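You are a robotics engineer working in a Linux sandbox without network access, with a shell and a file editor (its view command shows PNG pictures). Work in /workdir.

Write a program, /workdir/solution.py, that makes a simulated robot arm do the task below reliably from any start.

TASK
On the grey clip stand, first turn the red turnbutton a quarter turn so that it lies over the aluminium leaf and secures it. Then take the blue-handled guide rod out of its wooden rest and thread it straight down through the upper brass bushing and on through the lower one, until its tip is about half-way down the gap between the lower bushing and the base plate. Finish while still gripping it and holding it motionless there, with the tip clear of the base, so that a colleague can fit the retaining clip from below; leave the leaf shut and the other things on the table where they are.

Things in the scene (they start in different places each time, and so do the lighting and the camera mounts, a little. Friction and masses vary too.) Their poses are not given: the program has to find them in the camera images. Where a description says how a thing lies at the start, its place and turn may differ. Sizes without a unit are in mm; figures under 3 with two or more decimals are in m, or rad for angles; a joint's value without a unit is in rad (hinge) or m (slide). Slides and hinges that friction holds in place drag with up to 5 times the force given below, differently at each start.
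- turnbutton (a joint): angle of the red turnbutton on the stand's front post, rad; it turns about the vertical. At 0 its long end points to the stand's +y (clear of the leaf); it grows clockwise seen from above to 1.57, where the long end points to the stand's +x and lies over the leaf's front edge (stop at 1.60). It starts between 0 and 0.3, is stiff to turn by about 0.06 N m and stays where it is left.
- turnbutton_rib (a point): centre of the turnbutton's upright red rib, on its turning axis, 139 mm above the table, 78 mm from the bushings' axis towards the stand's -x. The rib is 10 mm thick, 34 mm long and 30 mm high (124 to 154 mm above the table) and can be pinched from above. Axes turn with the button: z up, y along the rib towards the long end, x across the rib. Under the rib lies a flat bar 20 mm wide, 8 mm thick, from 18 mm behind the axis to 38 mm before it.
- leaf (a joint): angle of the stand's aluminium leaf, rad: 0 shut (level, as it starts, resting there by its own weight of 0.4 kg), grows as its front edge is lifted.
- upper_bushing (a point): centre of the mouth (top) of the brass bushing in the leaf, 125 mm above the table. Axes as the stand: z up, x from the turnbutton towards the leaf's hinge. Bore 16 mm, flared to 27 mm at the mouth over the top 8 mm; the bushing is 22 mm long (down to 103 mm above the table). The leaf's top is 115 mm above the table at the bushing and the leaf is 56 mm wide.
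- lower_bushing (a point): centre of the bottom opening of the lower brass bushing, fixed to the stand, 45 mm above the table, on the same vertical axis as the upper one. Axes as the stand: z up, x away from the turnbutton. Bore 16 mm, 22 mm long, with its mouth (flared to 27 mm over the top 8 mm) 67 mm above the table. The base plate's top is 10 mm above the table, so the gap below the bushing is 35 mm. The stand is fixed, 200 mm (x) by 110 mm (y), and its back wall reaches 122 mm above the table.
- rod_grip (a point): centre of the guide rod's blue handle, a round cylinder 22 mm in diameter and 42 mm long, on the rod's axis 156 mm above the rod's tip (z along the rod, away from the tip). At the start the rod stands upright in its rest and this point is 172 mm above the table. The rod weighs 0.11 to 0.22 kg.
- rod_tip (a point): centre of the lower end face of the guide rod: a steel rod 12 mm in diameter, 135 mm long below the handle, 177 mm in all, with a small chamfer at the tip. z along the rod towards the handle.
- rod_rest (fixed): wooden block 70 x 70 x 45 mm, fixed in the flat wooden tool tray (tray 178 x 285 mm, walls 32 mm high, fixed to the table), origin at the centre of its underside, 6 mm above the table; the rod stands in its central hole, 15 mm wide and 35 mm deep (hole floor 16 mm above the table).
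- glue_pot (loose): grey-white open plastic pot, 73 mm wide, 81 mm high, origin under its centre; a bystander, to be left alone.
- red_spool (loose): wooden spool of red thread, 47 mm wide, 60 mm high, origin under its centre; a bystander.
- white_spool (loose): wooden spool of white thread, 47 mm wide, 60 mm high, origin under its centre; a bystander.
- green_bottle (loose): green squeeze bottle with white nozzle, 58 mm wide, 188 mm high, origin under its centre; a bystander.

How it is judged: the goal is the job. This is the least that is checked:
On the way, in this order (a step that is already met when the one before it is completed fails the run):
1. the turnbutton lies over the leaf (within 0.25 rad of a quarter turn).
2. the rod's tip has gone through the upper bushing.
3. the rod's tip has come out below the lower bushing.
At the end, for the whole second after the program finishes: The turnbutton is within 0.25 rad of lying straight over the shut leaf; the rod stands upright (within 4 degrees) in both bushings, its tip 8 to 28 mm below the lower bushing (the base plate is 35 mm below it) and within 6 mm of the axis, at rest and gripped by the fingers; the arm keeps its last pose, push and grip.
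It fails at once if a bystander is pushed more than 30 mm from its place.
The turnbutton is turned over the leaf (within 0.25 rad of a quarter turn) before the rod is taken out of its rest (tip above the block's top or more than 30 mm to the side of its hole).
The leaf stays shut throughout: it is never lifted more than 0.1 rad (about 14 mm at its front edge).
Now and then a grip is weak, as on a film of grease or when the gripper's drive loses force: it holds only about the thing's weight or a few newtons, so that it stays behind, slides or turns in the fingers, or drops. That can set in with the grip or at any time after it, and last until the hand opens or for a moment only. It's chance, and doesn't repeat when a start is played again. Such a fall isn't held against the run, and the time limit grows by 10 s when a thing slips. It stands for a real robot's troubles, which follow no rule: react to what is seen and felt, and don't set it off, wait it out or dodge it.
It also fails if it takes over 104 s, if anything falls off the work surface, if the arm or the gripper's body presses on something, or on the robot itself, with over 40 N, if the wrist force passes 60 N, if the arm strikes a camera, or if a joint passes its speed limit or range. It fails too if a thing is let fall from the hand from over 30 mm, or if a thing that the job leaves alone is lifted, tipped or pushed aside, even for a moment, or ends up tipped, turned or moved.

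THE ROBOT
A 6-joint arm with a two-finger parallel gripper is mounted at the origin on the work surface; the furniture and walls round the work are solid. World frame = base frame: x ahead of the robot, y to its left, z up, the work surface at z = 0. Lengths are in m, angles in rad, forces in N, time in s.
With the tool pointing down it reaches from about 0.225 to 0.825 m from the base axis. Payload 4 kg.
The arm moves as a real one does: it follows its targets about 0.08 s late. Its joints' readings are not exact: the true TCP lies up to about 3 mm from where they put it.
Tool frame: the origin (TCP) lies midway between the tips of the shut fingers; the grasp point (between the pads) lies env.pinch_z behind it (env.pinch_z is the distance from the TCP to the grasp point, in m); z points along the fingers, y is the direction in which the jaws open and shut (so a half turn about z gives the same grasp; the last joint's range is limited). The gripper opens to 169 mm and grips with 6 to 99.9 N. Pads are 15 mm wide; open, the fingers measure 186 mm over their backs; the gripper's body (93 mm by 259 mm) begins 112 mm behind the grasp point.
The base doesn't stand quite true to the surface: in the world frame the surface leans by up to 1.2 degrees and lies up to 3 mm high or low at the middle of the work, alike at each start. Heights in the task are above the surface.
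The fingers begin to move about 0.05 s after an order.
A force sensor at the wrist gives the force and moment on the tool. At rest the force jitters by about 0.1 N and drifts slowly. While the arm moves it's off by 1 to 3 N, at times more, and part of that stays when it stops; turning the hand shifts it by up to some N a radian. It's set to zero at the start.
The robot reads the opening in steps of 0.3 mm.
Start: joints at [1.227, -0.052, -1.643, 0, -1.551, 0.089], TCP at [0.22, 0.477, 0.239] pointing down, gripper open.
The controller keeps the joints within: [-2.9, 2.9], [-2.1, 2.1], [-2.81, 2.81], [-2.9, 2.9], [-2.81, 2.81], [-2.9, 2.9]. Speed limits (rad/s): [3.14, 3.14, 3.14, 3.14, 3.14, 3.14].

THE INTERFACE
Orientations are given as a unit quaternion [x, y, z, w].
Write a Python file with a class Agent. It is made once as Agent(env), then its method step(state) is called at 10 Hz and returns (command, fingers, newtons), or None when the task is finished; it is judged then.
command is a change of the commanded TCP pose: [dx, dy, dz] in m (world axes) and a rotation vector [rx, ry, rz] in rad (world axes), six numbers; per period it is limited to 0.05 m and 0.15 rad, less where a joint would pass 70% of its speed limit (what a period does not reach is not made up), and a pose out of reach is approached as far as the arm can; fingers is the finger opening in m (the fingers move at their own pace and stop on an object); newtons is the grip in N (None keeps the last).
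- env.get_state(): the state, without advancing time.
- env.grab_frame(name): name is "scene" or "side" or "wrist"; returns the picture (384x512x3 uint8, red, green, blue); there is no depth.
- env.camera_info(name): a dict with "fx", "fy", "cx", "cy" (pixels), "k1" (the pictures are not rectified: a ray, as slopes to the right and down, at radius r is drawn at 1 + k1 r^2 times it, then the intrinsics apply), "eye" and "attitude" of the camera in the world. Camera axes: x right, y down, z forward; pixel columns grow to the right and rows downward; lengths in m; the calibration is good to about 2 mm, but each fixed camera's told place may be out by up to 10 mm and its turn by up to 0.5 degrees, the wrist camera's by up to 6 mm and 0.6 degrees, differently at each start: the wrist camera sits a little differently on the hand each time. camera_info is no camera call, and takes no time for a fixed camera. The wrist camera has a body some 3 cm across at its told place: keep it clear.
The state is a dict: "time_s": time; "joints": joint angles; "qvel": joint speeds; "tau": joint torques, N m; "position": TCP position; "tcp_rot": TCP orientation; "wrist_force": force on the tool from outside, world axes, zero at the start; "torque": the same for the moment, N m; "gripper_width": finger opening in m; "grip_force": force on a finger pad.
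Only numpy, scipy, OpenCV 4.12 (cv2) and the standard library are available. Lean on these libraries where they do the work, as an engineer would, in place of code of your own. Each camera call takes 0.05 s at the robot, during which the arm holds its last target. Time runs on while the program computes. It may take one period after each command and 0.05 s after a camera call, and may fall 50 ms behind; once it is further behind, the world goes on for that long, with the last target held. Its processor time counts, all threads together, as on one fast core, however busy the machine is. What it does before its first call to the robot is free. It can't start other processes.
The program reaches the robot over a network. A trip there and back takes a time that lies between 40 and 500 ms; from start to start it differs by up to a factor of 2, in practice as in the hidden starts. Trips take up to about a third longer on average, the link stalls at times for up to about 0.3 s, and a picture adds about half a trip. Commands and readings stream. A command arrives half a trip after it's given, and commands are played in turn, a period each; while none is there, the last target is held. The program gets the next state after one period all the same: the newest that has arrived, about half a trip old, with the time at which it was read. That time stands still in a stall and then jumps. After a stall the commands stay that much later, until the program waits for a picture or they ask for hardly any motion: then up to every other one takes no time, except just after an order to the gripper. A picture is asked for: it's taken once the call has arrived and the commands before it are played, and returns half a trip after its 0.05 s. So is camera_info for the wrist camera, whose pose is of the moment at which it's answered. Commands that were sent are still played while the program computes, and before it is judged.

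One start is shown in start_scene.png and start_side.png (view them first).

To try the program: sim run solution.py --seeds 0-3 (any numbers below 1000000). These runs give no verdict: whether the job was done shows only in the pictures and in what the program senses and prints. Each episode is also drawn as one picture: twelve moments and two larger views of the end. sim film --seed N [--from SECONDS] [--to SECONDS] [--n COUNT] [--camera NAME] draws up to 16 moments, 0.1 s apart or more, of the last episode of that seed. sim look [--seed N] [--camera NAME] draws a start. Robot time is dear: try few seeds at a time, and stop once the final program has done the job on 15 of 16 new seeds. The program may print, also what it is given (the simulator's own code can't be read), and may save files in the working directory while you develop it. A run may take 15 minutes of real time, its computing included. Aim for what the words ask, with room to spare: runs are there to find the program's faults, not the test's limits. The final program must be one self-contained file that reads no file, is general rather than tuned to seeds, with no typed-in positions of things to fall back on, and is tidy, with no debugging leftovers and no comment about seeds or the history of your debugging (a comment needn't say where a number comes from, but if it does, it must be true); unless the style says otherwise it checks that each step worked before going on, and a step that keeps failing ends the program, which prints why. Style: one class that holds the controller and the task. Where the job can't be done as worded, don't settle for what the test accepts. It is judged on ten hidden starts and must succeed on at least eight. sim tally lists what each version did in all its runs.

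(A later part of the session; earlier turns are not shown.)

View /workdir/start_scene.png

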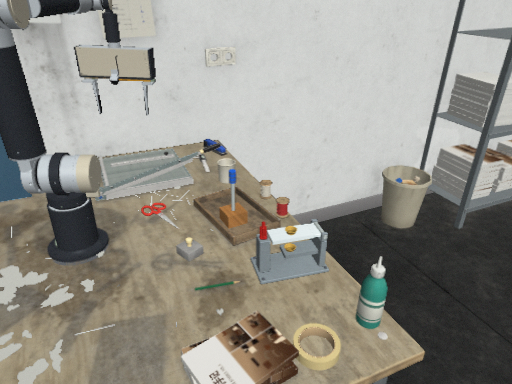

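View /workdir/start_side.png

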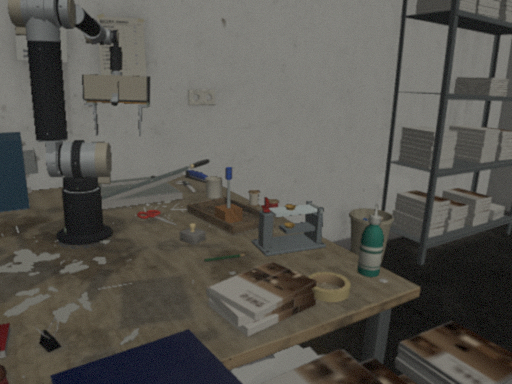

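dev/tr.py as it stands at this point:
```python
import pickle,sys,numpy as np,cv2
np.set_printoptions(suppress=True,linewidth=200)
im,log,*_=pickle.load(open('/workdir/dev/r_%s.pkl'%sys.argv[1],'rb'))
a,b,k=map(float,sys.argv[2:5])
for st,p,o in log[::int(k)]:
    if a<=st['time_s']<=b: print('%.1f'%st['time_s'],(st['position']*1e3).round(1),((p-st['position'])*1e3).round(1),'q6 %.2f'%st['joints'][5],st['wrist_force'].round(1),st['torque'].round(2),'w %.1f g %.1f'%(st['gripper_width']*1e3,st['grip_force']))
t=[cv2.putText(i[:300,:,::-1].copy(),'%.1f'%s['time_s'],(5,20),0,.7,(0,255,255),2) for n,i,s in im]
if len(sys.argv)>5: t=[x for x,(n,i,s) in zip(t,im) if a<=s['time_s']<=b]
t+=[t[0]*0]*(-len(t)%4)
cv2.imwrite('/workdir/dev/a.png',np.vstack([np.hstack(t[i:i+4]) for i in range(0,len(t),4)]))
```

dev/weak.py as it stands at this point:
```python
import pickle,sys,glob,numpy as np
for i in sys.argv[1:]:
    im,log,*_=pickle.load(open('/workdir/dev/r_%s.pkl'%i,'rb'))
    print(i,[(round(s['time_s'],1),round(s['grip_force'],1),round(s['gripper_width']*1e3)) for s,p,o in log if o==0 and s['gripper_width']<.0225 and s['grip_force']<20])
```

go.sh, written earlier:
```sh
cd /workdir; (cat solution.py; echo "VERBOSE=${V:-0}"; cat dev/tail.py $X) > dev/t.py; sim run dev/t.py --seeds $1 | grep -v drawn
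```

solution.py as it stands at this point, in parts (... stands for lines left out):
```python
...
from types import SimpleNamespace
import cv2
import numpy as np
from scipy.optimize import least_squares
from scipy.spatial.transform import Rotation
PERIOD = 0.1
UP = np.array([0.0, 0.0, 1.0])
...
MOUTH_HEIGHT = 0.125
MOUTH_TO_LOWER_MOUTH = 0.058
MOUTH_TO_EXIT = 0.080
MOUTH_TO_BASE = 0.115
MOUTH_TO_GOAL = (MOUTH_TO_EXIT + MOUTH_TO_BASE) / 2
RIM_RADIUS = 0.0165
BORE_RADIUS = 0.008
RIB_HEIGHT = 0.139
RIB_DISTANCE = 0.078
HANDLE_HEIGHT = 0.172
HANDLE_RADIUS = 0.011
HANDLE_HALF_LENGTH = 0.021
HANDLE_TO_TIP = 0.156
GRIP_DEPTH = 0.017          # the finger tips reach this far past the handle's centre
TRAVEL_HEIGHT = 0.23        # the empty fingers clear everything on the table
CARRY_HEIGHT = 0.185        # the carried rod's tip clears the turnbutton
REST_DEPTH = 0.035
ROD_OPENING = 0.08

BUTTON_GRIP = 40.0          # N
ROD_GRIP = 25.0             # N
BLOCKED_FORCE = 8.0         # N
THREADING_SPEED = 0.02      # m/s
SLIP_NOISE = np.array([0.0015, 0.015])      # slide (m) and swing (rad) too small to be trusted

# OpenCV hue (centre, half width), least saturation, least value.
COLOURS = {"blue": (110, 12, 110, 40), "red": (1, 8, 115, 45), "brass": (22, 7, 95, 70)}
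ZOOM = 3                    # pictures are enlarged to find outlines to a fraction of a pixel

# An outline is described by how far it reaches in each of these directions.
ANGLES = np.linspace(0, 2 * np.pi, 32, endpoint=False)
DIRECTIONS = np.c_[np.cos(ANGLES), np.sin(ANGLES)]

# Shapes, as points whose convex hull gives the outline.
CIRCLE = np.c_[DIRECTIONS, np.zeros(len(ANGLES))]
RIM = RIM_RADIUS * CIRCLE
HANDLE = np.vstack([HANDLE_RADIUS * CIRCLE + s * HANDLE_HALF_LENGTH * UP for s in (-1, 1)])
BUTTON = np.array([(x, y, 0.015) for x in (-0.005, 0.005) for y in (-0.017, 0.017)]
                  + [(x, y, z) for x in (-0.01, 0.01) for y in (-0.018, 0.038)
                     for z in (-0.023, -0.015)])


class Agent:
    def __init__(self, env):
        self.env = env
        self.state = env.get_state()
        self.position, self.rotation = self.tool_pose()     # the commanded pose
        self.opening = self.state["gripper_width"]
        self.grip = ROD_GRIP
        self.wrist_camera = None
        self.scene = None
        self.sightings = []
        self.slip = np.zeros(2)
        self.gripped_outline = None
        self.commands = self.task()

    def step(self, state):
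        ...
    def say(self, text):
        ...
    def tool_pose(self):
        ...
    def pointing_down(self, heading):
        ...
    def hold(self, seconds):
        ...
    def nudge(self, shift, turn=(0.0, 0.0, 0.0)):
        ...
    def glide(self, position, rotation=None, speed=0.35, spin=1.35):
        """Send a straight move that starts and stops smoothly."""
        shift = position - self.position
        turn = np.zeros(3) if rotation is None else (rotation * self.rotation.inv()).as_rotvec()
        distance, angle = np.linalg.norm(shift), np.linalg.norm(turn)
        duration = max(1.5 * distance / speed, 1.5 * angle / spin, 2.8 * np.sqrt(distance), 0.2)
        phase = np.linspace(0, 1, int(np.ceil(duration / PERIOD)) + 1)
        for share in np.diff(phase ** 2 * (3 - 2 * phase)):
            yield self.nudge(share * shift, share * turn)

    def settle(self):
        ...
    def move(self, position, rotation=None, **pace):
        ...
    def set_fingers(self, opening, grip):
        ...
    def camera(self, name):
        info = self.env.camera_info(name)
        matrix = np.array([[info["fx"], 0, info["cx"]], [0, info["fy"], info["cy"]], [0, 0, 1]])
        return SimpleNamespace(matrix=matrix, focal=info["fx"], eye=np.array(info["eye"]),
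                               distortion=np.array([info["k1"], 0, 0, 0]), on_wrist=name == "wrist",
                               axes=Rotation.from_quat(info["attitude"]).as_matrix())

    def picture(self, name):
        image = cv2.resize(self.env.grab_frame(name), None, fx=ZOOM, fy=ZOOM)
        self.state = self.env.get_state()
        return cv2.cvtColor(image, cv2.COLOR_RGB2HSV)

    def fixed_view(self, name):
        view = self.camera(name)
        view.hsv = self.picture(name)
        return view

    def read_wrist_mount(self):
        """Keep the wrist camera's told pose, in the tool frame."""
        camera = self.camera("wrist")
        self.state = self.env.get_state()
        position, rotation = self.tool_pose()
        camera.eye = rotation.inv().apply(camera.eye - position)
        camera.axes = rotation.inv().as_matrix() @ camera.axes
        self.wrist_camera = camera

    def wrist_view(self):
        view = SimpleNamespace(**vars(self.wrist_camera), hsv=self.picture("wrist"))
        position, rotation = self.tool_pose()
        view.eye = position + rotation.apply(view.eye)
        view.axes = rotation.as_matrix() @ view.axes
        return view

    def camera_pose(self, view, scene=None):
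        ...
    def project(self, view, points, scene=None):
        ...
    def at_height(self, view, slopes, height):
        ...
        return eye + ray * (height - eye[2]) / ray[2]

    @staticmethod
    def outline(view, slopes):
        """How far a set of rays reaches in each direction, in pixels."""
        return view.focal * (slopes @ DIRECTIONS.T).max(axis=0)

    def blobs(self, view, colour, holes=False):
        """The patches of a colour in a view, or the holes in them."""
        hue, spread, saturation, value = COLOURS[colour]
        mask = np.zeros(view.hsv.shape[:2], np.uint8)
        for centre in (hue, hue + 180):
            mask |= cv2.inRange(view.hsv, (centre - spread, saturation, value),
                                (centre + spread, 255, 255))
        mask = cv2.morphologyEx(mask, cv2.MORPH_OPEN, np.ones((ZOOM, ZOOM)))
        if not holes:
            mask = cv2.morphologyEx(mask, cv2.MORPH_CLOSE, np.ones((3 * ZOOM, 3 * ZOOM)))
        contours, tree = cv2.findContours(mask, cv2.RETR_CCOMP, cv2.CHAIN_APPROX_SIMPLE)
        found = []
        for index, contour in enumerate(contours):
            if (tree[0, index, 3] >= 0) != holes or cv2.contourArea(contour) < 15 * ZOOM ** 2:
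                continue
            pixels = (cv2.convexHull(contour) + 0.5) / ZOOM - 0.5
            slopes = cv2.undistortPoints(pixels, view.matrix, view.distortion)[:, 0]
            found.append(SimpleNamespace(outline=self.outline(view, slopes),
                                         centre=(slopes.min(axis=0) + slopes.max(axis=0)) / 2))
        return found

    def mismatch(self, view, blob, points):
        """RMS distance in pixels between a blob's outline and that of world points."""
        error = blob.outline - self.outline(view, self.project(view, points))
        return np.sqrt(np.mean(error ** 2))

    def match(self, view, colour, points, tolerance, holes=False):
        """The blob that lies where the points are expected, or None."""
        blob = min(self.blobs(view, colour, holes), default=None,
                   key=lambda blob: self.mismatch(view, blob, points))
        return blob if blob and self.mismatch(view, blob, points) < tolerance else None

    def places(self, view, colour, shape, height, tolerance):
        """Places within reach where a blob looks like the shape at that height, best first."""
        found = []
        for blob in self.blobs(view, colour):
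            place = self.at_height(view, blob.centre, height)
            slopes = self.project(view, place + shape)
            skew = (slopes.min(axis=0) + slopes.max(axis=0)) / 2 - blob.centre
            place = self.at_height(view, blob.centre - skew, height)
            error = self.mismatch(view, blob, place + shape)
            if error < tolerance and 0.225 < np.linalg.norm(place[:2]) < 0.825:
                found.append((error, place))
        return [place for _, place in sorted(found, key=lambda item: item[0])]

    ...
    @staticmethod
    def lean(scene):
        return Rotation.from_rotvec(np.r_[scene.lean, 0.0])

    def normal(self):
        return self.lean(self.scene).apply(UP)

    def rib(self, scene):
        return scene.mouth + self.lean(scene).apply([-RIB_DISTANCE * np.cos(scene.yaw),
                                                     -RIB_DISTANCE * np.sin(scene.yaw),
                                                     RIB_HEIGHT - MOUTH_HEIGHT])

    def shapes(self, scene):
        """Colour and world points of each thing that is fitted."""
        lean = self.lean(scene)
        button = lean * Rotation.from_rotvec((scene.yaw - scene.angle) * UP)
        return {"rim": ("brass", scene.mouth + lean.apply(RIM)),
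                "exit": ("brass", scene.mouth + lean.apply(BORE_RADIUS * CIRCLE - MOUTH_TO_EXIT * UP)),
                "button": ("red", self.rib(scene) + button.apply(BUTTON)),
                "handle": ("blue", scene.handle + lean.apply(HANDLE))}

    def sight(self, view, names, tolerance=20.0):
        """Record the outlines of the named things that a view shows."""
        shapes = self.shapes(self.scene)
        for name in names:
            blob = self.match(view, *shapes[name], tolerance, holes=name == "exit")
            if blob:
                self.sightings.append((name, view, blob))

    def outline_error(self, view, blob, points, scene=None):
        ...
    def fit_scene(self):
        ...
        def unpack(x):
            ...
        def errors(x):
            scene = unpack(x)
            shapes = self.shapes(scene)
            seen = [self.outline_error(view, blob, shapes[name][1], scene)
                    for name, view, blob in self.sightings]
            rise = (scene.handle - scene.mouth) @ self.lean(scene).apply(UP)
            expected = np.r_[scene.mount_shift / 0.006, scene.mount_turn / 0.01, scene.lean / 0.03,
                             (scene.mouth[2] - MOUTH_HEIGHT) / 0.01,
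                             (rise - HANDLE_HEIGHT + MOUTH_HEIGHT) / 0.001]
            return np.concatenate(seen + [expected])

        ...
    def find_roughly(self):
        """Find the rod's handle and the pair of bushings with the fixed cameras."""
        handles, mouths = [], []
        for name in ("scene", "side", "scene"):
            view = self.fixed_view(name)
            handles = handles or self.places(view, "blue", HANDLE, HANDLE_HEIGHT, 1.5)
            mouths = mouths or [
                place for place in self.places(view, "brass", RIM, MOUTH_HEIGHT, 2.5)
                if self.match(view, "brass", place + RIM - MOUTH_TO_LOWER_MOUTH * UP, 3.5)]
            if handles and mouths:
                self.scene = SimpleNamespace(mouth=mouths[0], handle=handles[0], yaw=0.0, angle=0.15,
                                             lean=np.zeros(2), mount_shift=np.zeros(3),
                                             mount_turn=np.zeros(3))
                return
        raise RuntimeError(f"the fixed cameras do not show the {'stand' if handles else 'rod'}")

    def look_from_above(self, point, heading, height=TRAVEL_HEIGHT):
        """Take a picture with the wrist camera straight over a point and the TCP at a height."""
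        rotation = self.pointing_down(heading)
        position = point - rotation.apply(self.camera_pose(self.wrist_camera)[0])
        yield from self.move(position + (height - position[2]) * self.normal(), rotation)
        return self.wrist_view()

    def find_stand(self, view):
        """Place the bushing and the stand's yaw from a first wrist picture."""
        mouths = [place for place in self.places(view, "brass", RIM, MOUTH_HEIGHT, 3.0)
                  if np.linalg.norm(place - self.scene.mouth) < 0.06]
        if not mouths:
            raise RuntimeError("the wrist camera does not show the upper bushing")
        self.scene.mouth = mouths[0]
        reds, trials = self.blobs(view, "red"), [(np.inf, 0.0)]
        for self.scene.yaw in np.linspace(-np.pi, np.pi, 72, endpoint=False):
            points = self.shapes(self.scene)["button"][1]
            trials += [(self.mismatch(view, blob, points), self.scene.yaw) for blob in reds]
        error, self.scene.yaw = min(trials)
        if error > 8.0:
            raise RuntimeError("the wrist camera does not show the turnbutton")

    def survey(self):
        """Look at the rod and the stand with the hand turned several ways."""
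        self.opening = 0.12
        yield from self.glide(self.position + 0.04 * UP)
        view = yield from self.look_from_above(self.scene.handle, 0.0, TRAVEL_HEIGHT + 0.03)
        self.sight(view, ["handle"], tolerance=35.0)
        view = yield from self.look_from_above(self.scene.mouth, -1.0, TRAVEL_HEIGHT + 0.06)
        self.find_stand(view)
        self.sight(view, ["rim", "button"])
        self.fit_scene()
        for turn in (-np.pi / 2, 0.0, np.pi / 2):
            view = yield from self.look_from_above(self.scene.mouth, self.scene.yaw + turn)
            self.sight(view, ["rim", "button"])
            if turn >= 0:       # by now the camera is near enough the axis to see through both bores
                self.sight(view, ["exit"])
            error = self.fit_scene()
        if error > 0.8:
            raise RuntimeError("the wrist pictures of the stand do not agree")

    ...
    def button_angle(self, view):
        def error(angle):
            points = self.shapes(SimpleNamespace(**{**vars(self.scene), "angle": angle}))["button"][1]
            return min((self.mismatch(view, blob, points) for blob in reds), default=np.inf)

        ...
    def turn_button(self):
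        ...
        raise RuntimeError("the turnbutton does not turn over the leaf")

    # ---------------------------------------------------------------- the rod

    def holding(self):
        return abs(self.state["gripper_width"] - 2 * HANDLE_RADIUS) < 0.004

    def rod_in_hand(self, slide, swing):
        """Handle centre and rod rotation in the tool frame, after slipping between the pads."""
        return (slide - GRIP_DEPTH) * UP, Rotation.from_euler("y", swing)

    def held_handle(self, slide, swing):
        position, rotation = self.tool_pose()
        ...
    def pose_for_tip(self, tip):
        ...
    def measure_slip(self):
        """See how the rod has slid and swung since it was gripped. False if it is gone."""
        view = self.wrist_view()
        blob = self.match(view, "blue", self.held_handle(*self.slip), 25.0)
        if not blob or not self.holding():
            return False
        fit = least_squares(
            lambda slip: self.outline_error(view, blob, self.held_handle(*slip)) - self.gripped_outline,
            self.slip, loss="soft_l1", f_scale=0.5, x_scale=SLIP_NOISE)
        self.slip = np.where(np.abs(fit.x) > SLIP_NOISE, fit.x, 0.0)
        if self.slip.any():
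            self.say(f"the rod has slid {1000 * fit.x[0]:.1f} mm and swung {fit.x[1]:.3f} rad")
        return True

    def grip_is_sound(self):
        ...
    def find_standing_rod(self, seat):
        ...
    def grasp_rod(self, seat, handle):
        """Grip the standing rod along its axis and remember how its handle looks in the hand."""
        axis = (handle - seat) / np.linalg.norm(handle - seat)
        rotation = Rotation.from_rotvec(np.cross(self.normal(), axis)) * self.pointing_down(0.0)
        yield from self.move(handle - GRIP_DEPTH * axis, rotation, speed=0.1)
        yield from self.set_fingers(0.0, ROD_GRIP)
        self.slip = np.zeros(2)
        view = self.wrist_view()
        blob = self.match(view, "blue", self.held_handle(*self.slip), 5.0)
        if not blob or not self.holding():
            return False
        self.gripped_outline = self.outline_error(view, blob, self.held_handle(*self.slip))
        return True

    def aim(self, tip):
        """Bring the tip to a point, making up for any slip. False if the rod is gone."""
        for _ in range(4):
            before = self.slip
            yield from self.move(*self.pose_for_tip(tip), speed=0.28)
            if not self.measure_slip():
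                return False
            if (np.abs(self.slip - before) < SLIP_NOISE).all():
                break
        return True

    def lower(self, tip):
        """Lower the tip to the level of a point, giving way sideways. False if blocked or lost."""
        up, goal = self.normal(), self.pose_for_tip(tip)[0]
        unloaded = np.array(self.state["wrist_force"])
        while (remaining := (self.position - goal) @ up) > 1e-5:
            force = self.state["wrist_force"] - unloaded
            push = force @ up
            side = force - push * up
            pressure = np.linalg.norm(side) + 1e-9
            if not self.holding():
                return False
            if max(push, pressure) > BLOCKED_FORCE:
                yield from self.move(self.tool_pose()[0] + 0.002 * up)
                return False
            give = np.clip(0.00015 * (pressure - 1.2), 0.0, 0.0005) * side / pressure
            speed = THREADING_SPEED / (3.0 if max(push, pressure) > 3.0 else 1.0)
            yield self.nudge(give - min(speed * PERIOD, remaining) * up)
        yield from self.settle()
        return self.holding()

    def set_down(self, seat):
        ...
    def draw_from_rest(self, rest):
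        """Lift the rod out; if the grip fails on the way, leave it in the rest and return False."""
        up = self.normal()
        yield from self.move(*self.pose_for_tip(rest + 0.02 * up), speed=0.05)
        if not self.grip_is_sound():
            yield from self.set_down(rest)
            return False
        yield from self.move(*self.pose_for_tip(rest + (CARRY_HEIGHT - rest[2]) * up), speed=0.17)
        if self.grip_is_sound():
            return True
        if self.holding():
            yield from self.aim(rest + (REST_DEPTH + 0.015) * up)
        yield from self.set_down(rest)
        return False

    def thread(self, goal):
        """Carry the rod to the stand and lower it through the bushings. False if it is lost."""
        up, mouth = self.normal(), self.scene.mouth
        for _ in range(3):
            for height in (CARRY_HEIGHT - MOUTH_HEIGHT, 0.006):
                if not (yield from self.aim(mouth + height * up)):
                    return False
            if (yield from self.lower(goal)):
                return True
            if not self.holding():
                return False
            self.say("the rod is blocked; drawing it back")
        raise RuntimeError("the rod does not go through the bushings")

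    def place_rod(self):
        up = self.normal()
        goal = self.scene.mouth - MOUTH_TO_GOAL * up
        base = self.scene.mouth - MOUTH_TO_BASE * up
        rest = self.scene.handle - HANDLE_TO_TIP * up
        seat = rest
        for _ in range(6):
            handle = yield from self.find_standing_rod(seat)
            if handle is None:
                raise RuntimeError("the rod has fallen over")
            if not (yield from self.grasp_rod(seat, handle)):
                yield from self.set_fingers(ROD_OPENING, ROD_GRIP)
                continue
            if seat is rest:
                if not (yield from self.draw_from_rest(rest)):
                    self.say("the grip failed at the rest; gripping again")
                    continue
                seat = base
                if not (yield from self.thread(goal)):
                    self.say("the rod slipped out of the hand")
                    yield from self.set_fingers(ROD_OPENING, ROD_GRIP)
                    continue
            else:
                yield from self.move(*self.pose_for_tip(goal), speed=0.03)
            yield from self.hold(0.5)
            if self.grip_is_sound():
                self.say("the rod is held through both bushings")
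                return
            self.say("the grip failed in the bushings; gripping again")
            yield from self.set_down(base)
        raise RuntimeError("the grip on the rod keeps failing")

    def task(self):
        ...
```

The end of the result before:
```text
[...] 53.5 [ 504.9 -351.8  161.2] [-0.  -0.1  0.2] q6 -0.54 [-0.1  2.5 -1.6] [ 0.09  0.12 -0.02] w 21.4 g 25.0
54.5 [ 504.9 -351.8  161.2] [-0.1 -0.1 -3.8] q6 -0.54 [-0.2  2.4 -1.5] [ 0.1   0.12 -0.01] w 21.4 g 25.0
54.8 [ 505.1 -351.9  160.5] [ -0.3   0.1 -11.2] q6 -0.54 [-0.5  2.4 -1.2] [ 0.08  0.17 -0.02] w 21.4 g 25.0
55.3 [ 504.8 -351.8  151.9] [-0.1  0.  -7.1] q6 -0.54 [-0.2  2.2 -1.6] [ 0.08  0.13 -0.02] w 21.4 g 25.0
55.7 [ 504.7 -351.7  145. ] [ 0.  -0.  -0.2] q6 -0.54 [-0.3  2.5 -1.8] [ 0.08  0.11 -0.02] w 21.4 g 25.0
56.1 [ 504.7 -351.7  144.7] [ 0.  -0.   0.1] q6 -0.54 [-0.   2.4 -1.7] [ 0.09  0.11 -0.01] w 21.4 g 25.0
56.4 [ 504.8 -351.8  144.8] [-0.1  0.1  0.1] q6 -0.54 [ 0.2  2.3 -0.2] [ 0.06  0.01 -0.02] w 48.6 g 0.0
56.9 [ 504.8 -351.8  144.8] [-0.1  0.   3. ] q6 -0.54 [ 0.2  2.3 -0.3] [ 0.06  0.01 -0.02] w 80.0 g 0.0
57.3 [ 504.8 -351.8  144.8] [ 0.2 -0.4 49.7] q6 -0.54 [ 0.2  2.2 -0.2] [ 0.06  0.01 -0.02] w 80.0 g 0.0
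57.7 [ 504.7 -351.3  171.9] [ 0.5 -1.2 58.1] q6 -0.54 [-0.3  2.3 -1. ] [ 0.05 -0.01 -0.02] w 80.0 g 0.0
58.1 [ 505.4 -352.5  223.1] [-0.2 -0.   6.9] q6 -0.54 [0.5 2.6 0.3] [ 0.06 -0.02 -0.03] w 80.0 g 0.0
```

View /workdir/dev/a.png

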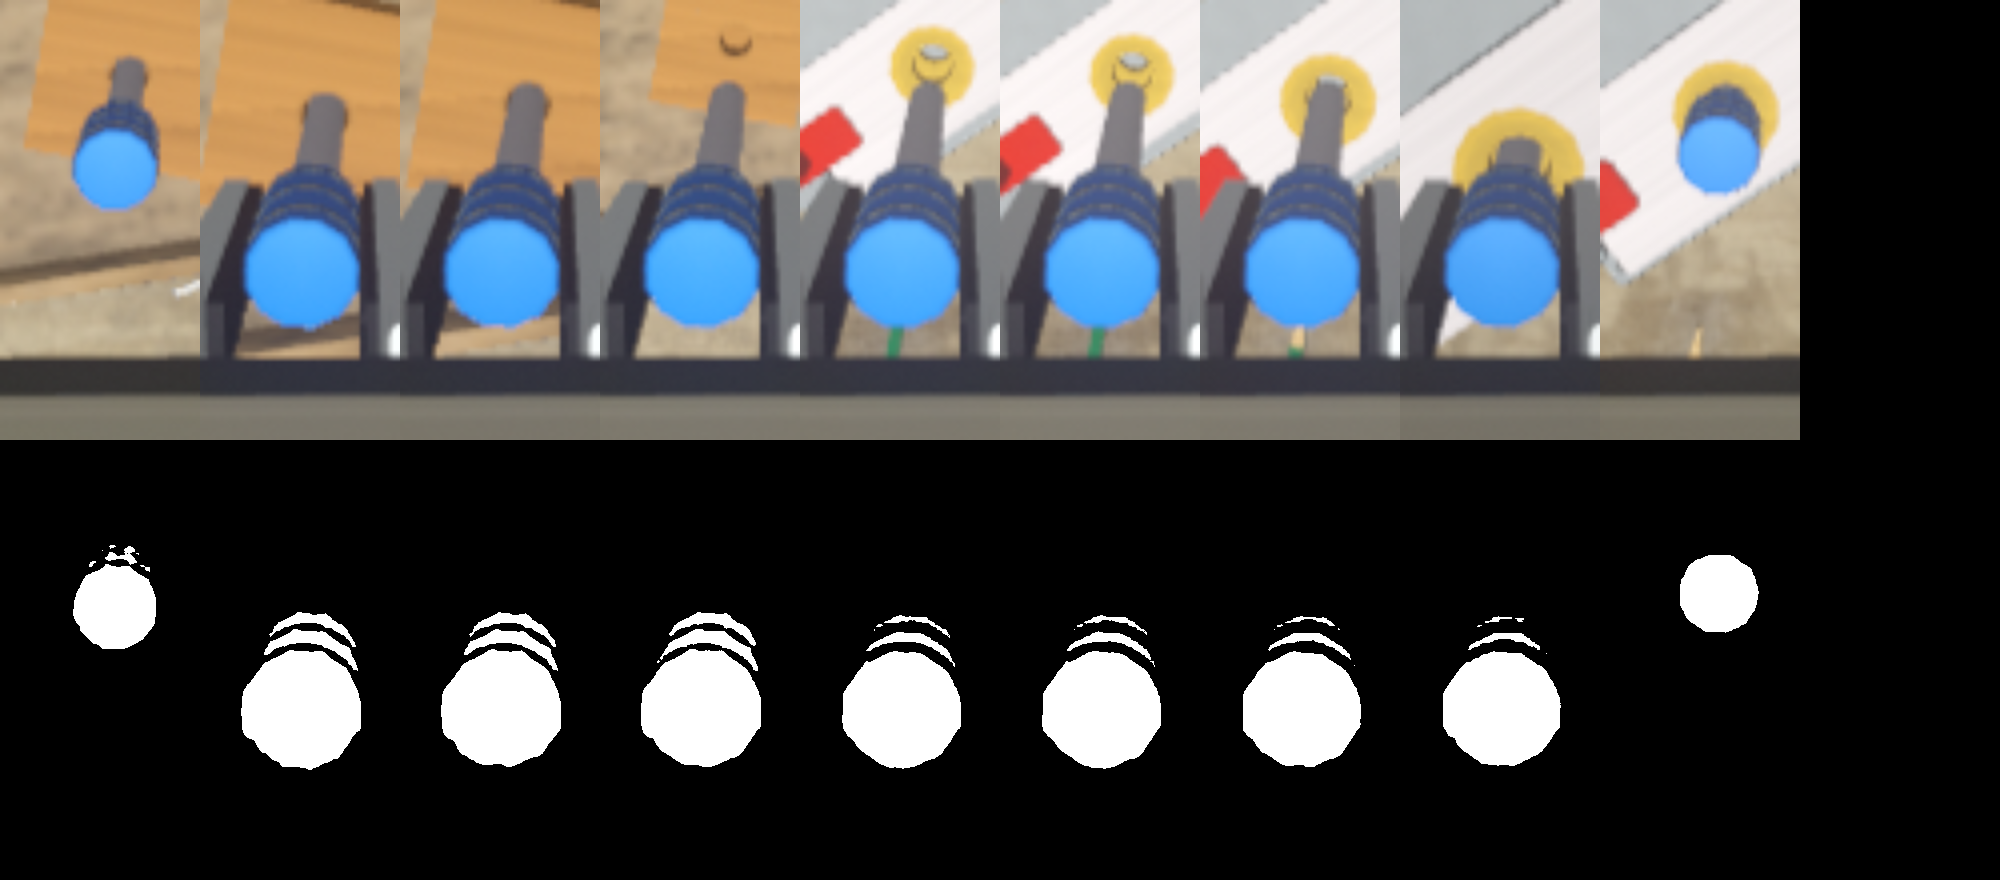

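```bash
cd /workdir; python3 - <<'E'
s=open('solution.py').read()
def rep(a,b,n=1):
    global s
    assert s.count(a)>=1,a
    s=s.replace(a,b)
def between(a,b,new):
    global s
    i=s.index(a);j=s.index(b,i);s=s[:i]+new+s[j:]
between("# OpenCV hue","ZOOM =",'''# OpenCV hue (centre, half width), least saturation and least value of each part.
BLUE, RED, BRASS = (110, 12, 85, 40), (1, 8, 115, 45), (22, 7, 95, 70)
COLOURS = {"handle": BLUE, "cap": BLUE, "button": RED, "rim": BRASS, "exit": BRASS}
''')
rep("HANDLE = np.vstack([HANDLE_RADIUS * CIRCLE + s * HANDLE_HALF_LENGTH * UP for s in (-1, 1)])",
"CAP = HANDLE_RADIUS * CIRCLE + HANDLE_HALF_LENGTH * UP\nHANDLE = np.vstack([CAP, -CAP])\nTIP = 0.006 * CIRCLE - HANDLE_TO_TIP * UP")
between("    def blobs(","        mask = np.zeros",'''    def blobs(self, view, part):
        """The patches in a view that have the colour of a part.

        The cap is the handle's top face, which is brighter than its side. The exit is the lower
        bushing's bottom opening, seen from above as a hole in the brass.
        """
        hue, spread, saturation, value = COLOURS[part]
        holes = part == "exit"
''')
rep("        mask = cv2.morphologyEx(mask, cv2.MORPH_OPEN",'''        if part == "cap":
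            chroma = cv2.multiply(view.hsv[..., 1], view.hsv[..., 2], scale=1 / 255) & mask
            peak = cv2.dilate(chroma, np.ones((40 * ZOOM, 40 * ZOOM)))
            mask &= cv2.compare(chroma, cv2.convertScaleAbs(peak, alpha=0.7), cv2.CMP_GT)
        mask = cv2.morphologyEx(mask, cv2.MORPH_OPEN''')
rep("def match(self, view, colour, points, tolerance, holes=False)","def match(self, view, part, points, tolerance)")
rep("self.blobs(view, colour, holes)","self.blobs(view, part)")
rep("def places(self, view, colour,","def places(self, view, part,")
rep("self.blobs(view, colour)","self.blobs(view, part)")
between('        return {"rim": ("brass"',"    def sight",'''        return {"rim": scene.mouth + lean.apply(RIM),
                "exit": scene.mouth + lean.apply(BORE_RADIUS * CIRCLE - MOUTH_TO_EXIT * UP),
                "button": self.rib(scene) + button.apply(BUTTON),
                "cap": scene.handle + lean.apply(CAP)}

''')
rep("Colour and world points of each thing that is fitted.","World points of each part that is fitted.")
rep('self.match(view, *shapes[name], tolerance, holes=name == "exit")','self.match(view, name, shapes[name], tolerance)')
rep("shapes[name][1]","shapes[name]");rep('["button"][1]','["button"]')
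rep('view, "blue", HANDLE,','view, "handle", HANDLE,');rep('"brass"','"rim"');rep('"red"','"button"')
rep('["handle"], tolerance=35','["cap"], tolerance=35')
rep('''        duration = max(1.5 * distance / speed, 1.5 * angle / spin, 2.8 * np.sqrt(distance), 0.2)
''','''        acceleration = 0.8 if self.holding() else 1.5
        duration = max(1.5 * distance / speed, 1.5 * angle / spin,
                       np.sqrt(6 * distance / acceleration), 2 * PERIOD)
''')
between("    def rod_in_hand","    def aim(",'''    def rod_in_hand(self, points, slide, swing):
        """Rod points in the tool frame, after the rod has slid and swung between the pads."""
        return (slide - GRIP_DEPTH) * UP + Rotation.from_euler("xy", [np.pi, swing]).apply(points)

    def held(self, points, slide, swing):
        position, rotation = self.tool_pose()
        return position + rotation.apply(self.rod_in_hand(points, slide, swing))

    def pose_for_tip(self, tip):
        """The tool pose that holds the rod upright with its tip at a point."""
        rotation = self.pointing_down(0.0) * Rotation.from_euler("y", -self.swing)
        return tip - rotation.apply(self.rod_in_hand(-HANDLE_TO_TIP * UP, self.slide, self.swing)), rotation

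    def find_tip(self, view, cap):
        """Follow the steel shaft out from the handle; returns the direction and the end's slopes."""
        along = self.project(view, self.held(TIP, self.slide, self.swing)).mean(axis=0) - cap.centre
        along /= np.linalg.norm(along)
        handle = self.project(view, self.held(HANDLE, self.slide, self.swing)) - cap.centre
        steps = (handle @ along).max() + np.arange(3.0, 50.0, 0.25) / view.focal
        slopes = cap.centre + np.outer(steps, along)
        pixels = cv2.projectPoints(np.c_[slopes, np.ones(len(slopes))], np.zeros(3), np.zeros(3),
                                   view.matrix, view.distortion)[0].astype(np.float32)
        colours = cv2.remap(view.image, pixels, None, cv2.INTER_LINEAR)[:, 0].astype(float)
        change = np.linalg.norm(colours - np.median(colours[:12], axis=0), axis=1)
        beyond = np.flatnonzero(change > 30.0)
        return (along, slopes[beyond[0]]) if len(beyond) and beyond[0] > 12 else None

    def measure_slip(self, tip_free=False):
        """See how the rod has slid and, if its tip shows, how it hangs. False if it is gone."""
        view = self.wrist_view()
        cap = self.match(view, "cap", self.held(CAP, self.slide, self.swing), 25.0)
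        if not cap or not self.holding():
            return False

        def cap_error(slide, swing):
            return self.outline_error(view, cap, self.held(CAP, slide, swing)) - self.gripped_cap

        def rod_error(x):
            reach = (self.project(view, self.held(TIP, *x)) - end) @ along
            return np.r_[cap_error(*x), 10 * view.focal * reach.max()]

        self.slide = least_squares(lambda x: cap_error(x[0], self.swing), [0.0], method="lm").x[0]
        tip = tip_free and self.find_tip(view, cap)
        if tip:
            along, end = tip
            self.slide, self.swing = least_squares(rod_error, [0.0, 0.0], method="lm").x
        return True

    def grip_is_sound(self, tip_free=False):
        return (self.measure_slip(tip_free) and abs(self.slide) < SLIDE_LIMIT
                and self.state["grip_force"] > ROD_GRIP / 2)

    def find_standing_rod(self, seat):
        """Look for the rod standing with its tip at a seat; returns its handle's centre or None."""
        handle = seat + HANDLE_TO_TIP * self.normal()
        self.opening = ROD_OPENING
        yield from self.move(self.above(handle, TRAVEL_HEIGHT), self.pointing_down(0.0))
        places = self.places(self.wrist_view(), "cap", self.lean(self.scene).apply(CAP), handle[2], 2.5)
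        place = next((place for place in places if np.linalg.norm(place - handle) < 0.02), None)
        if place is None:
            return None
        return handle + (place - handle) * HANDLE_TO_TIP / (HANDLE_TO_TIP + HANDLE_HALF_LENGTH)

    def grasp_rod(self, seat, handle):
        """Grip the standing rod along its axis and remember how its cap looks in the hand."""
        axis = (handle - seat) / np.linalg.norm(handle - seat)
        rotation = Rotation.from_rotvec(np.cross(self.normal(), axis)) * self.pointing_down(0.0)
        yield from self.move(handle - GRIP_DEPTH * axis, rotation, speed=0.1)
        yield from self.set_fingers(0.0, ROD_GRIP)
        self.slide = self.swing = 0.0
        view = self.wrist_view()
        cap = self.match(view, "cap", self.held(CAP, 0.0, 0.0), 5.0)
        if not cap or not self.holding():
            return False
        self.gripped_cap = self.outline_error(view, cap, self.held(CAP, 0.0, 0.0))
        return True

''')
between("    def aim(","    def lower(",'''    def aim(self, tip):
        """Bring the tip to a point in free space, making up for any slip. False if the rod is gone."""
        for _ in range(4):
            yield from self.move(*self.pose_for_tip(tip), speed=0.28)
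            if not self.measure_slip(tip_free=True):
                return False
            miss = self.held(-HANDLE_TO_TIP * UP, self.slide, self.swing) - tip
            if np.linalg.norm(miss[:2]) < 0.003:
                break
        return True

''')
rep("        self.slip = np.zeros(2)\n        self.gripped_outline = None","        self.slide = self.swing = 0.0\n        self.gripped_cap = None")
between("    def picture(","    def read_wrist",'''    def picture(self, name, camera):
        image = self.env.grab_frame(name)
        self.state = self.env.get_state()
        hsv = cv2.cvtColor(cv2.resize(image, None, fx=ZOOM, fy=ZOOM), cv2.COLOR_RGB2HSV)
        return SimpleNamespace(**vars(camera), image=image, hsv=hsv)

''')
rep('SimpleNamespace(**vars(self.wrist_camera), hsv=self.picture("wrist"))','self.picture("wrist", self.wrist_camera)')
rep("self.fixed_view(name)","self.picture(name, self.camera(name))")
rep("    def rib(self",'''    def above(self, point, height):
        return point + (height - point[2]) * self.normal()

    def rib(self''')
rep("position + (height - position[2]) * self.normal(), rotation","self.above(position, height), rotation")
rep("rest + (CARRY_HEIGHT - rest[2]) * up","self.above(rest, CARRY_HEIGHT)")
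rep('''        if self.grip_is_sound():
            return True
        if self.holding():
            yield from self.aim(rest + (REST_DEPTH + 0.015) * up)
''','''        if self.grip_is_sound(tip_free=True):
            return True
        if self.holding() and (yield from self.aim(rest + (REST_DEPTH + 0.03) * up)):
            yield from self.move(*self.pose_for_tip(rest + (REST_DEPTH + 0.005) * up))
''')
rep('''            for height in (CARRY_HEIGHT - MOUTH_HEIGHT, 0.006):
                if not (yield from self.aim(mouth + height * up)):
                    return False
''','''            if not (yield from self.aim(self.above(mouth, CARRY_HEIGHT))):
                return False
            yield from self.move(*self.pose_for_tip(mouth + 0.005 * up))
''')
between("SLIP_NOISE","\n","SLIDE_LIMIT = 0.0025        # m; a grip in which the rod has slid further is taken again")
open('solution.py','w').write(s)
t=open('dev/tail.py').read()
t=t[:t.index("_ls=")]+'''    def measure_slip(s,tip_free=False):
        r=super().measure_slip(tip_free); print('   %.1f slip %s %.2f mm %.4f'%(s.state['time_s'],r,s.slide*1e3,s.swing)); return r
'''
open('dev/tail.py','w').write(t)
E
cat > dev/off.py <<'E'
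import pickle,sys,glob,numpy as np,cv2
sys.path.insert(0,'/workdir'); import solution as S
class E:
    def get_state(s):return s.st
    def grab_frame(s,n):return s.im
    def camera_info(s,n):return s.c[n]
for f in sorted(glob.glob('/workdir/dev/r_*.pkl')):
    im,log,sc,wc,ci=pickle.load(open(f,'rb'));e=E();e.c=ci;_,e.im,e.st=im[0]
    a=S.Agent(e);a.scene=sc;a.wrist_camera=wc
    v=a.picture('scene',a.camera('scene'));o=[]
    for part,sh,z in(('handle',S.HANDLE,.172),('rim',S.RIM,.125)):
        for b in a.blobs(v,part):
            p=a.at_height(v,b.centre,z);m=a.mismatch(v,b,p+sh)
            if m<3.5 and .225<np.linalg.norm(p[:2])<.825:
                o.append('%s %.1f d%.0f'%(part[0],m,1e3*np.linalg.norm(p-(sc.handle if part=='handle' else sc.mouth)))+(' pair %.1f'%min(a.mismatch(v,c,p+sh-.058*S.UP) for c in a.blobs(v,part)) if part=='rim' else ''))
    print(f[-10:],o)
    if len(sys.argv)>1: continue
    o=[]
    for n,e.im,e.st in im:
        if n!='wrist' or abs(e.st['gripper_width']-.022)>.003:continue
        if a.gripped_cap is None:
            v=a.wrist_view();P=a.held(S.CAP,0,0);c=a.match(v,'cap',P,5);a.gripped_cap=a.outline_error(v,c,P);o.append('ref %.2f'%a.mismatch(v,c,P));continue
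        fr=e.st['position'][2]>.25;a.measure_slip(fr);o.append('z%.0f %.2f/%.3f'%(e.st['position'][2]*1e3,a.slide*1e3,a.swing))
    print('    ',o)
E
python3 dev/off.py
```

```text
_10110.pkl ['h 0.6 d10', 'h 2.1 d247', 'h 2.2 d329', 'r 3.4 d393 pair 4.9', 'r 0.7 d85 pair 13.2', 'r 0.7 d14 pair 0.8']
     ['ref 1.43', 'z177 0.00/0.000', 'z324 -0.42/-0.009', 'z324 -0.29/-0.005', 'z270 -0.13/-0.004', 'z166 -0.13/-0.004']
_10300.pkl ['h 0.6 d6', 'h 2.2 d214', 'h 2.1 d292', 'r 2.4 d379 pair 15.9', 'r 2.5 d333 pair 13.6', 'r 0.6 d85 pair 13.4', 'r 0.6 d12 pair 0.6', 'r 2.6 d211 pair 12.6']
     ['ref 1.61', 'z175 0.05/0.000', 'z324 -0.27/-0.006', 'z321 -0.18/-0.007', 'z267 0.04/-0.002', 'z163 0.02/-0.002']
_10683.pkl ['h 0.6 d9', 'h 2.4 d226', 'h 2.1 d305', 'r 2.7 d314 pair 12.4', 'r 0.6 d80 pair 13.0', 'r 0.6 d13 pair 0.4']
     ['ref 1.50', 'z173 0.12/0.000', 'z324 -0.13/-0.008', 'z319 -0.06/-0.004', 'z319 -0.36/-0.009', 'z265 -0.43/-0.008', 'z161 0.07/-0.008']
_11395.pkl ['h 0.5 d5', 'h 2.2 d226', 'h 2.1 d304', 'r 2.1 d379 pair 4.8', 'r 0.6 d87 pair 13.0', 'r 0.8 d6 pair 0.6', 'r 0.5 d228 pair 10.8']
     ['ref 1.52', 'z178 1.23/0.000', 'z273 1.85/0.009', 'z166 1.74/0.009']
_11494.pkl ['h 0.3 d29', 'h 2.2 d236', 'h 2.0 d314', 'r 2.3 d270 pair 14.7', 'r 0.6 d60 pair 13.1', 'r 0.6 d10 pair 0.5', 'r 0.5 d450 pair 10.3']
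     ['ref 1.55', 'z180 0.03/0.000', 'z324 -0.22/-0.008', 'z326 -0.27/-0.011', 'z272 -0.24/-0.009', 'z168 -0.29/-0.009']
r_9018.pkl ['h 0.4 d15', 'h 2.1 d248', 'h 2.1 d329', 'r 2.2 d362 pair 15.4', 'r 2.8 d311 pair 12.9', 'r 0.6 d78 pair 13.1', 'r 0.7 d10 pair 0.6', 'r 1.6 d221 pair 10.0']
     ['ref 1.35', 'z176 0.13/0.000', 'z270 0.18/-0.000', 'z164 0.19/-0.000']
r_9607.pkl ['h 0.5 d24', 'h 2.0 d224', 'h 2.3 d306', 'r 0.7 d78 pair 13.2', 'r 0.6 d2 pair 0.6']
     ['ref 1.25', 'z177 0.10/0.000', 'z271 0.47/0.004', 'z165 0.44/0.004']
```

```bash
cd /workdir; cat > dev/ed.py <<'E'
s=open('/workdir/solution.py').read()
def rep(a,b):
    global s
    assert s.count(a)>=1,a
    s=s.replace(a,b)
def between(a,b,new):
    global s
    i=s.index(a);j=s.index(b,i);s=s[:i]+new+s[j:]
def save(): open('/workdir/solution.py','w').write(s)
E
PYTHONPATH=dev python3 - <<'E'
from ed import *
rep('''        return (along, slopes[beyond[0]]) if len(beyond) and beyond[0] > 12 else None
''','''        if len(beyond) == 0 or beyond[0] <= 12:
            return None
        half = max(30.0, change[beyond[0]:beyond[0] + 8].max() / 2)
        return along, slopes[np.argmax(change > half)]
''')
rep('''            handle = yield from self.find_standing_rod(seat)
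            if handle is None:
                raise RuntimeError("the rod has fallen over")
''','''            for seat in (rest, base) if seat is rest else (base, rest):
                handle = yield from self.find_standing_rod(seat)
                if handle is not None:
                    break
            else:
                raise RuntimeError("the rod stands neither in its rest nor in the bushings")
''')
save()
E
cat > dev/inj.py <<'E'

_B2=Agent
class Agent(_B2):
    def __init__(s,env):
        super().__init__(env); s.mode=MODES.get(s._id); s._at=None; s._done=False; print('mode',s.mode)
    def arm(s,m,n):
        if s.mode==m and not s._done: s._at=n; s._done=True
    def step(s,st):
        r=super().step(st)
        if r and s._at is not None:
            s._at-=1
            if -3<s._at<=0: return r[0],0.024,r[2]
        return r
    def draw_from_rest(s,*a):
        s.arm('lift',4); s.arm('lift2',24); return (yield from super().draw_from_rest(*a))
    def lower(s,*a):
        s.arm('lower',15); return (yield from super().lower(*a))
    def thread(s,*a):
        s.arm('hover',22); s.arm('carry',9); s.arm('carry0',5); s.arm('carry2',11)
        if s.mode=='off5': s.scene.mouth=s.scene.mouth+[.0035,.0035,0]
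        if s.mode=='off14': s.scene.mouth=s.scene.mouth+[0,.02,0]
        return (yield from super().thread(*a))
E
echo "MODES={9607:'lift2',11395:'lower',9018:'off5',10110:'off14',10683:'carry'}" > dev/m.py; X="dev/inj.py dev/m.py" bash dev/go.sh 0-4
```

```text
seed 0: ran (57.42 s, 0.06 s of it while the program computed)
  peaks (forces smoothed over 0.04 s; joint_speed as a share of its limit): {'wrist_N': 3.98, 'joint_speed': 0.46}
  printed:
    id 9607
    mode lift2
    [ 26.0 s] turnbutton at 1.56 rad
       33.0 slip True 0.08 mm 0.0000
       35.3 slip False 0.08 mm 0.0000
    [ 36.3 s] the grip failed at the rest; gripping again
       42.4 slip True 0.71 mm 0.0000
       44.7 slip True 0.98 mm 0.0073
       47.4 slip True 1.19 mm 0.0115
       55.2 slip True 1.24 mm 0.0115
    [ 55.2 s] the rod is held through both bushings
    {'mouth': [520.5, -352.9, 123.0], 'handle': [496.2, -26.6, 173.3], 'yaw': -1028.1, 'angle': 1560.0, 'lean': [9.4, 13.1], 'mount_shift': [-3.9, -2.6, -0.6], 'mount_turn': [3.1, 8.5, 0.8]}
seed 1: ran (49.38 s, 0.15 s of it while the program computed)
  peaks (forces smoothed over 0.04 s; joint_speed as a share of its limit): {'wrist_N': 6.66, 'joint_speed': 0.46}
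  printed:
    id 11395
    mode lower
    [ 25.1 s] turnbutton at 1.56 rad
       31.7 slip True -0.05 mm 0.0000
       34.0 slip True -0.17 mm -0.0113
       37.0 slip True 0.09 mm -0.0081
    [ 40.4 s] the rod slipped out of the hand
       47.2 slip True 0.16 mm 0.0000
    [ 47.2 s] the rod is held through both bushings
    {'mouth': [525.7, -282.7, 124.2], 'handle': [488.0, -45.8, 173.2], 'yaw': -2.1, 'angle': 1560.0, 'lean': [7.1, 10.5], 'mount_shift': [2.5, -1.7, -1.1], 'mount_turn': [3.3, 3.6, -0.5]}
seed 2: ran (47.81 s, 0.11 s of it while the program computed)
  peaks (forces smoothed over 0.04 s; joint_speed as a share of its limit): {'wrist_N': 5.24, 'joint_speed': 0.46}
  printed:
    id 9018
    mode off5
    [ 25.9 s] turnbutton at 1.58 rad
       32.5 slip True 0.19 mm 0.0000
       34.8 slip True -0.04 mm -0.0095
       37.6 slip True 0.08 mm -0.0041
       45.7 slip True 0.68 mm -0.0041
    [ 45.7 s] the rod is held through both bushings
    {'mouth': [520.9, -362.3, 121.9], 'handle': [497.8, -57.9, 173.1], 'yaw': -956.0, 'angle': 1580.0, 'lean': [12.9, 10.6], 'mount_shift': [-1.7, -3.3, -2.0], 'mount_turn': [1.9, -4.0, -0.3]}
seed 3: ran (61.29 s, 0.05 s of it while the program computed)
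  peaks (forces smoothed over 0.04 s; joint_speed as a share of its limit): {'wrist_N': 29.81, 'joint_speed': 0.45}
  printed:
    id 10110
    mode off14
    [ 29.4 s] turnbutton at 1.56 rad
       37.4 slip True 0.04 mm 0.0000
       40.1 slip True -0.31 mm -0.0058
       43.2 slip True -0.32 mm -0.0055
    [ 46.8 s] the rod is blocked; drawing it back
       48.9 slip True -0.56 mm -0.0115
    [ 52.5 s] the rod is blocked; drawing it back
       54.6 slip True -0.59 mm -0.0133
    [ 58.4 s] the rod is blocked; drawing it back
    [ 58.4 s] giving up: the rod does not go through the bushings
    {'mouth': [514.1, -340.0, 124.8], 'handle': [519.9, -84.6, 174.6], 'yaw': -409.0, 'angle': 1560.0, 'lean': [10.2, 11.2], 'mount_shift': [-1.9, 1.4, -0.0], 'mount_turn': [5.0, 4.7, 1.3]}
seed 4: ran (51.18 s, 0.06 s of it while the program computed)
  peaks (forces smoothed over 0.04 s; joint_speed as a share of its limit): {'wrist_N': 7.28, 'joint_speed': 0.46}
  printed:
    id 10683
    mode carry
    [ 29.0 s] turnbutton at 1.56 rad
       36.8 slip True 0.31 mm 0.0000
       39.5 slip True 0.07 mm -0.0050
       42.7 slip False 0.07 mm -0.0050
    [ 42.7 s] the rod slipped out of the hand
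    [ 48.5 s] giving up: the rod stands neither in its rest nor in the bushings
    {'mouth': [504.0, -351.5, 122.7], 'handle': [492.6, -43.0, 172.7], 'yaw': -957.6, 'angle': 1560.0, 'lean': [9.3, 12.7], 'mount_shift': [-1.2, 3.2, -4.3], 'mount_turn': [4.1, 2.1, 1.6]}
5 run
```

View /workdir/pics/film_16_4.png

```bash
cd /workdir; ls pics; python3 dev/tr.py 9018 39 46 3; python3 dev/weak.py 9607 11395 9018 10110 10683
```

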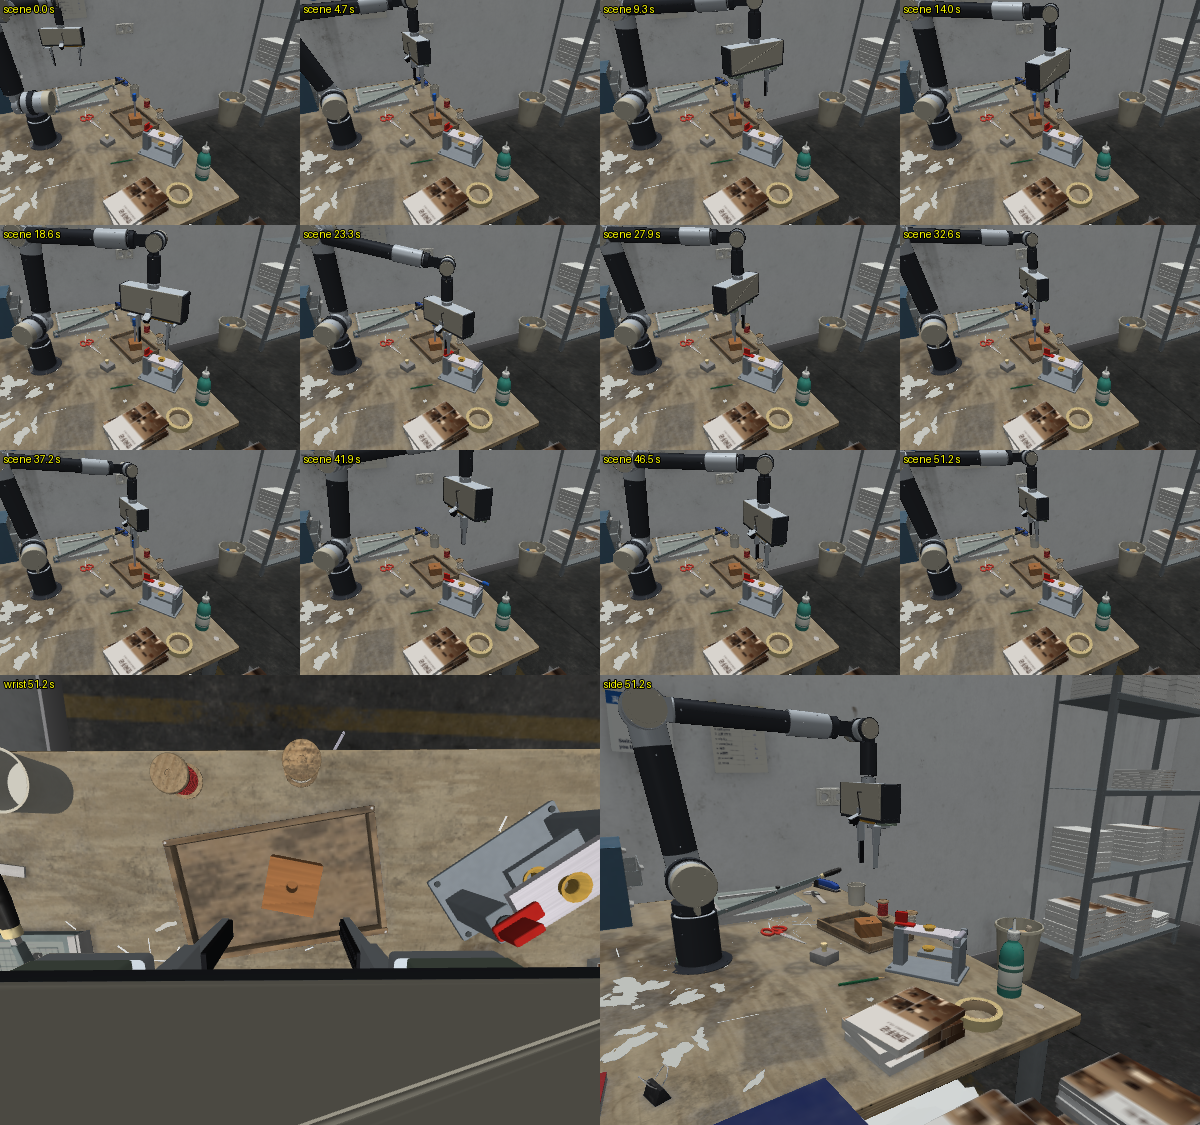

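```text
film_11_3.png
film_11_4.png
film_11_5.png
film_11_6.png
film_16_0.png
film_16_1.png
film_16_2.png
film_16_3.png
film_16_4.png
film_4_0.png
film_4_1.png
film_7_0.png
film_7_1.png
film_7_2.png
look_1.png
look_2.png
look_3.png
look_4.png
look_5.png
look_6.png
39.2 [ 524.  -364.2  266.1] [ 0.3  0.6 -8. ] q6 -0.54 [-1.1 -0.5 -1.2] [-0.01 -0.01 -0.02] w 21.4 g 25.0
39.5 [ 523.6 -364.7  261. ] [ 0.7  1.2 -8.8] q6 -0.54 [-1.1 -0.6 -1.3] [-0.02 -0.01 -0.01] w 21.4 g 25.0
39.8 [ 523.4 -364.7  255.1] [ 0.8  1.4 -9. ] q6 -0.54 [-1.3 -0.5 -0.6] [-0.12  0.13 -0.01] w 21.4 g 25.0
40.1 [ 522.4 -365.8  248.8] [ 1.8  2.5 -8.7] q6 -0.54 [-1.6 -0.7 -1.1] [-0.03  0.2  -0.02] w 21.4 g 25.0
40.4 [ 522.7 -365.4  243.7] [ 1.4  2.2 -9.6] q6 -0.54 [-1.7 -1.1 -1.2] [-0.23  0.31 -0.01] w 21.4 g 25.0
40.7 [ 523.1 -364.6  236.9] [ 0.8  1.4 -8.8] q6 -0.54 [-2.4 -1.6 -0.9] [-0.38  0.49 -0.01] w 21.4 g 25.0
41.0 [ 523.1 -364.5  230.9] [ 0.7  1.2 -8.8] q6 -0.54 [-2.5 -1.5 -1. ] [-0.41  0.53 -0.01] w 21.4 g 25.0
41.3 [ 523.  -364.4  225.1] [ 0.5  1.1 -8.9] q6 -0.54 [-2.7 -1.8 -0.7] [-0.43  0.56 -0.  ] w 21.4 g 25.0
41.6 [ 522.8 -364.3  218.9] [ 0.3  0.8 -8.8] q6 -0.54 [-2.4 -2.  -0.7] [-0.45  0.59 -0.01] w 21.4 g 25.0
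41.9 [ 522.6 -364.2  213. ] [ 0.1  0.6 -8.9] q6 -0.54 [-2.8 -1.6 -0.7] [-0.47  0.62 -0.01] w 21.4 g 25.0
42.2 [ 522.3 -364.4  207.2] [-0.   0.6 -9.1] q6 -0.54 [-2.5 -1.9 -0.7] [-0.41  0.56 -0.01] w 21.4 g 25.0
42.5 [ 521.9 -364.6  201.6] [ 0.2  0.9 -9.4] q6 -0.54 [-2.1 -1.7 -0.6] [-0.34  0.45 -0.  ] w 21.4 g 25.0
42.8 [ 521.6 -364.8  195.7] [ 0.3  1.  -9.6] q6 -0.54 [-2.2 -1.4 -0.7] [-0.3   0.4  -0.01] w 21.4 g 25.0
43.1 [ 521.4 -364.8  189.6] [ 0.4  1.  -9.5] q6 -0.54 [-2.4 -1.5 -0.5] [-0.28  0.36 -0.01] w 21.4 g 25.0
43.4 [ 521.3 -364.7  183. ] [ 0.5  1.  -8.9] q6 -0.54 [-1.7 -1.  -0.9] [-0.28  0.35 -0.01] w 21.4 g 25.0
43.7 [ 521.1 -364.7  177. ] [ 0.6  1.1 -8.9] q6 -0.54 [-2.2 -1.2 -0.4] [-0.27  0.34 -0.01] w 21.4 g 25.0
44.0 [ 521.  -364.6  170.8] [ 0.6  1.1 -7.3] q6 -0.54 [-1.9 -1.7 -1. ] [-0.28  0.34 -0.01] w 21.4 g 25.0
44.3 [ 521.  -364.6  166.7] [ 0.7  1.  -3.2] q6 -0.54 [-2.3 -1.3 -0.9] [-0.28  0.37 -0.01] w 21.4 g 25.0
44.6 [ 520.9 -364.5  163.2] [0.8 1.  0.3] q6 -0.54 [-2.2 -1.4 -0.8] [-0.26  0.35 -0.01] w 21.4 g 25.0
44.9 [ 520.9 -364.5  163.2] [0.8 1.  0.3] q6 -0.54 [-2.4 -1.4 -0.8] [-0.25  0.37 -0.01] w 21.4 g 25.0
45.2 [ 520.9 -364.5  163.2] [0.8 1.  0.3] q6 -0.54 [-2.3 -1.3 -0.9] [-0.25  0.37 -0.01] w 21.4 g 25.0
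9607 [(34.5, 3.5, 22), (41.0, 5.8, 22), (41.1, 5.8, 22), (41.2, 5.8, 22), (41.3, 5.8, 22)]
11395 [(40.2, 0.0, 22)]
9018 []
10110 []
10683 [(40.8, 0.0, 22), (41.1, 0.0, 20), (41.2, 0.0, 4), (41.3, 0.0, 1), (41.4, 0.0, 0), (41.5, 0.0, 0), (41.6, 0.0, 0), (41.7, 0.0, 0), (41.8, 0.0, 0), (41.9, 0.0, 0), (42.0, 0.0, 0)]
```

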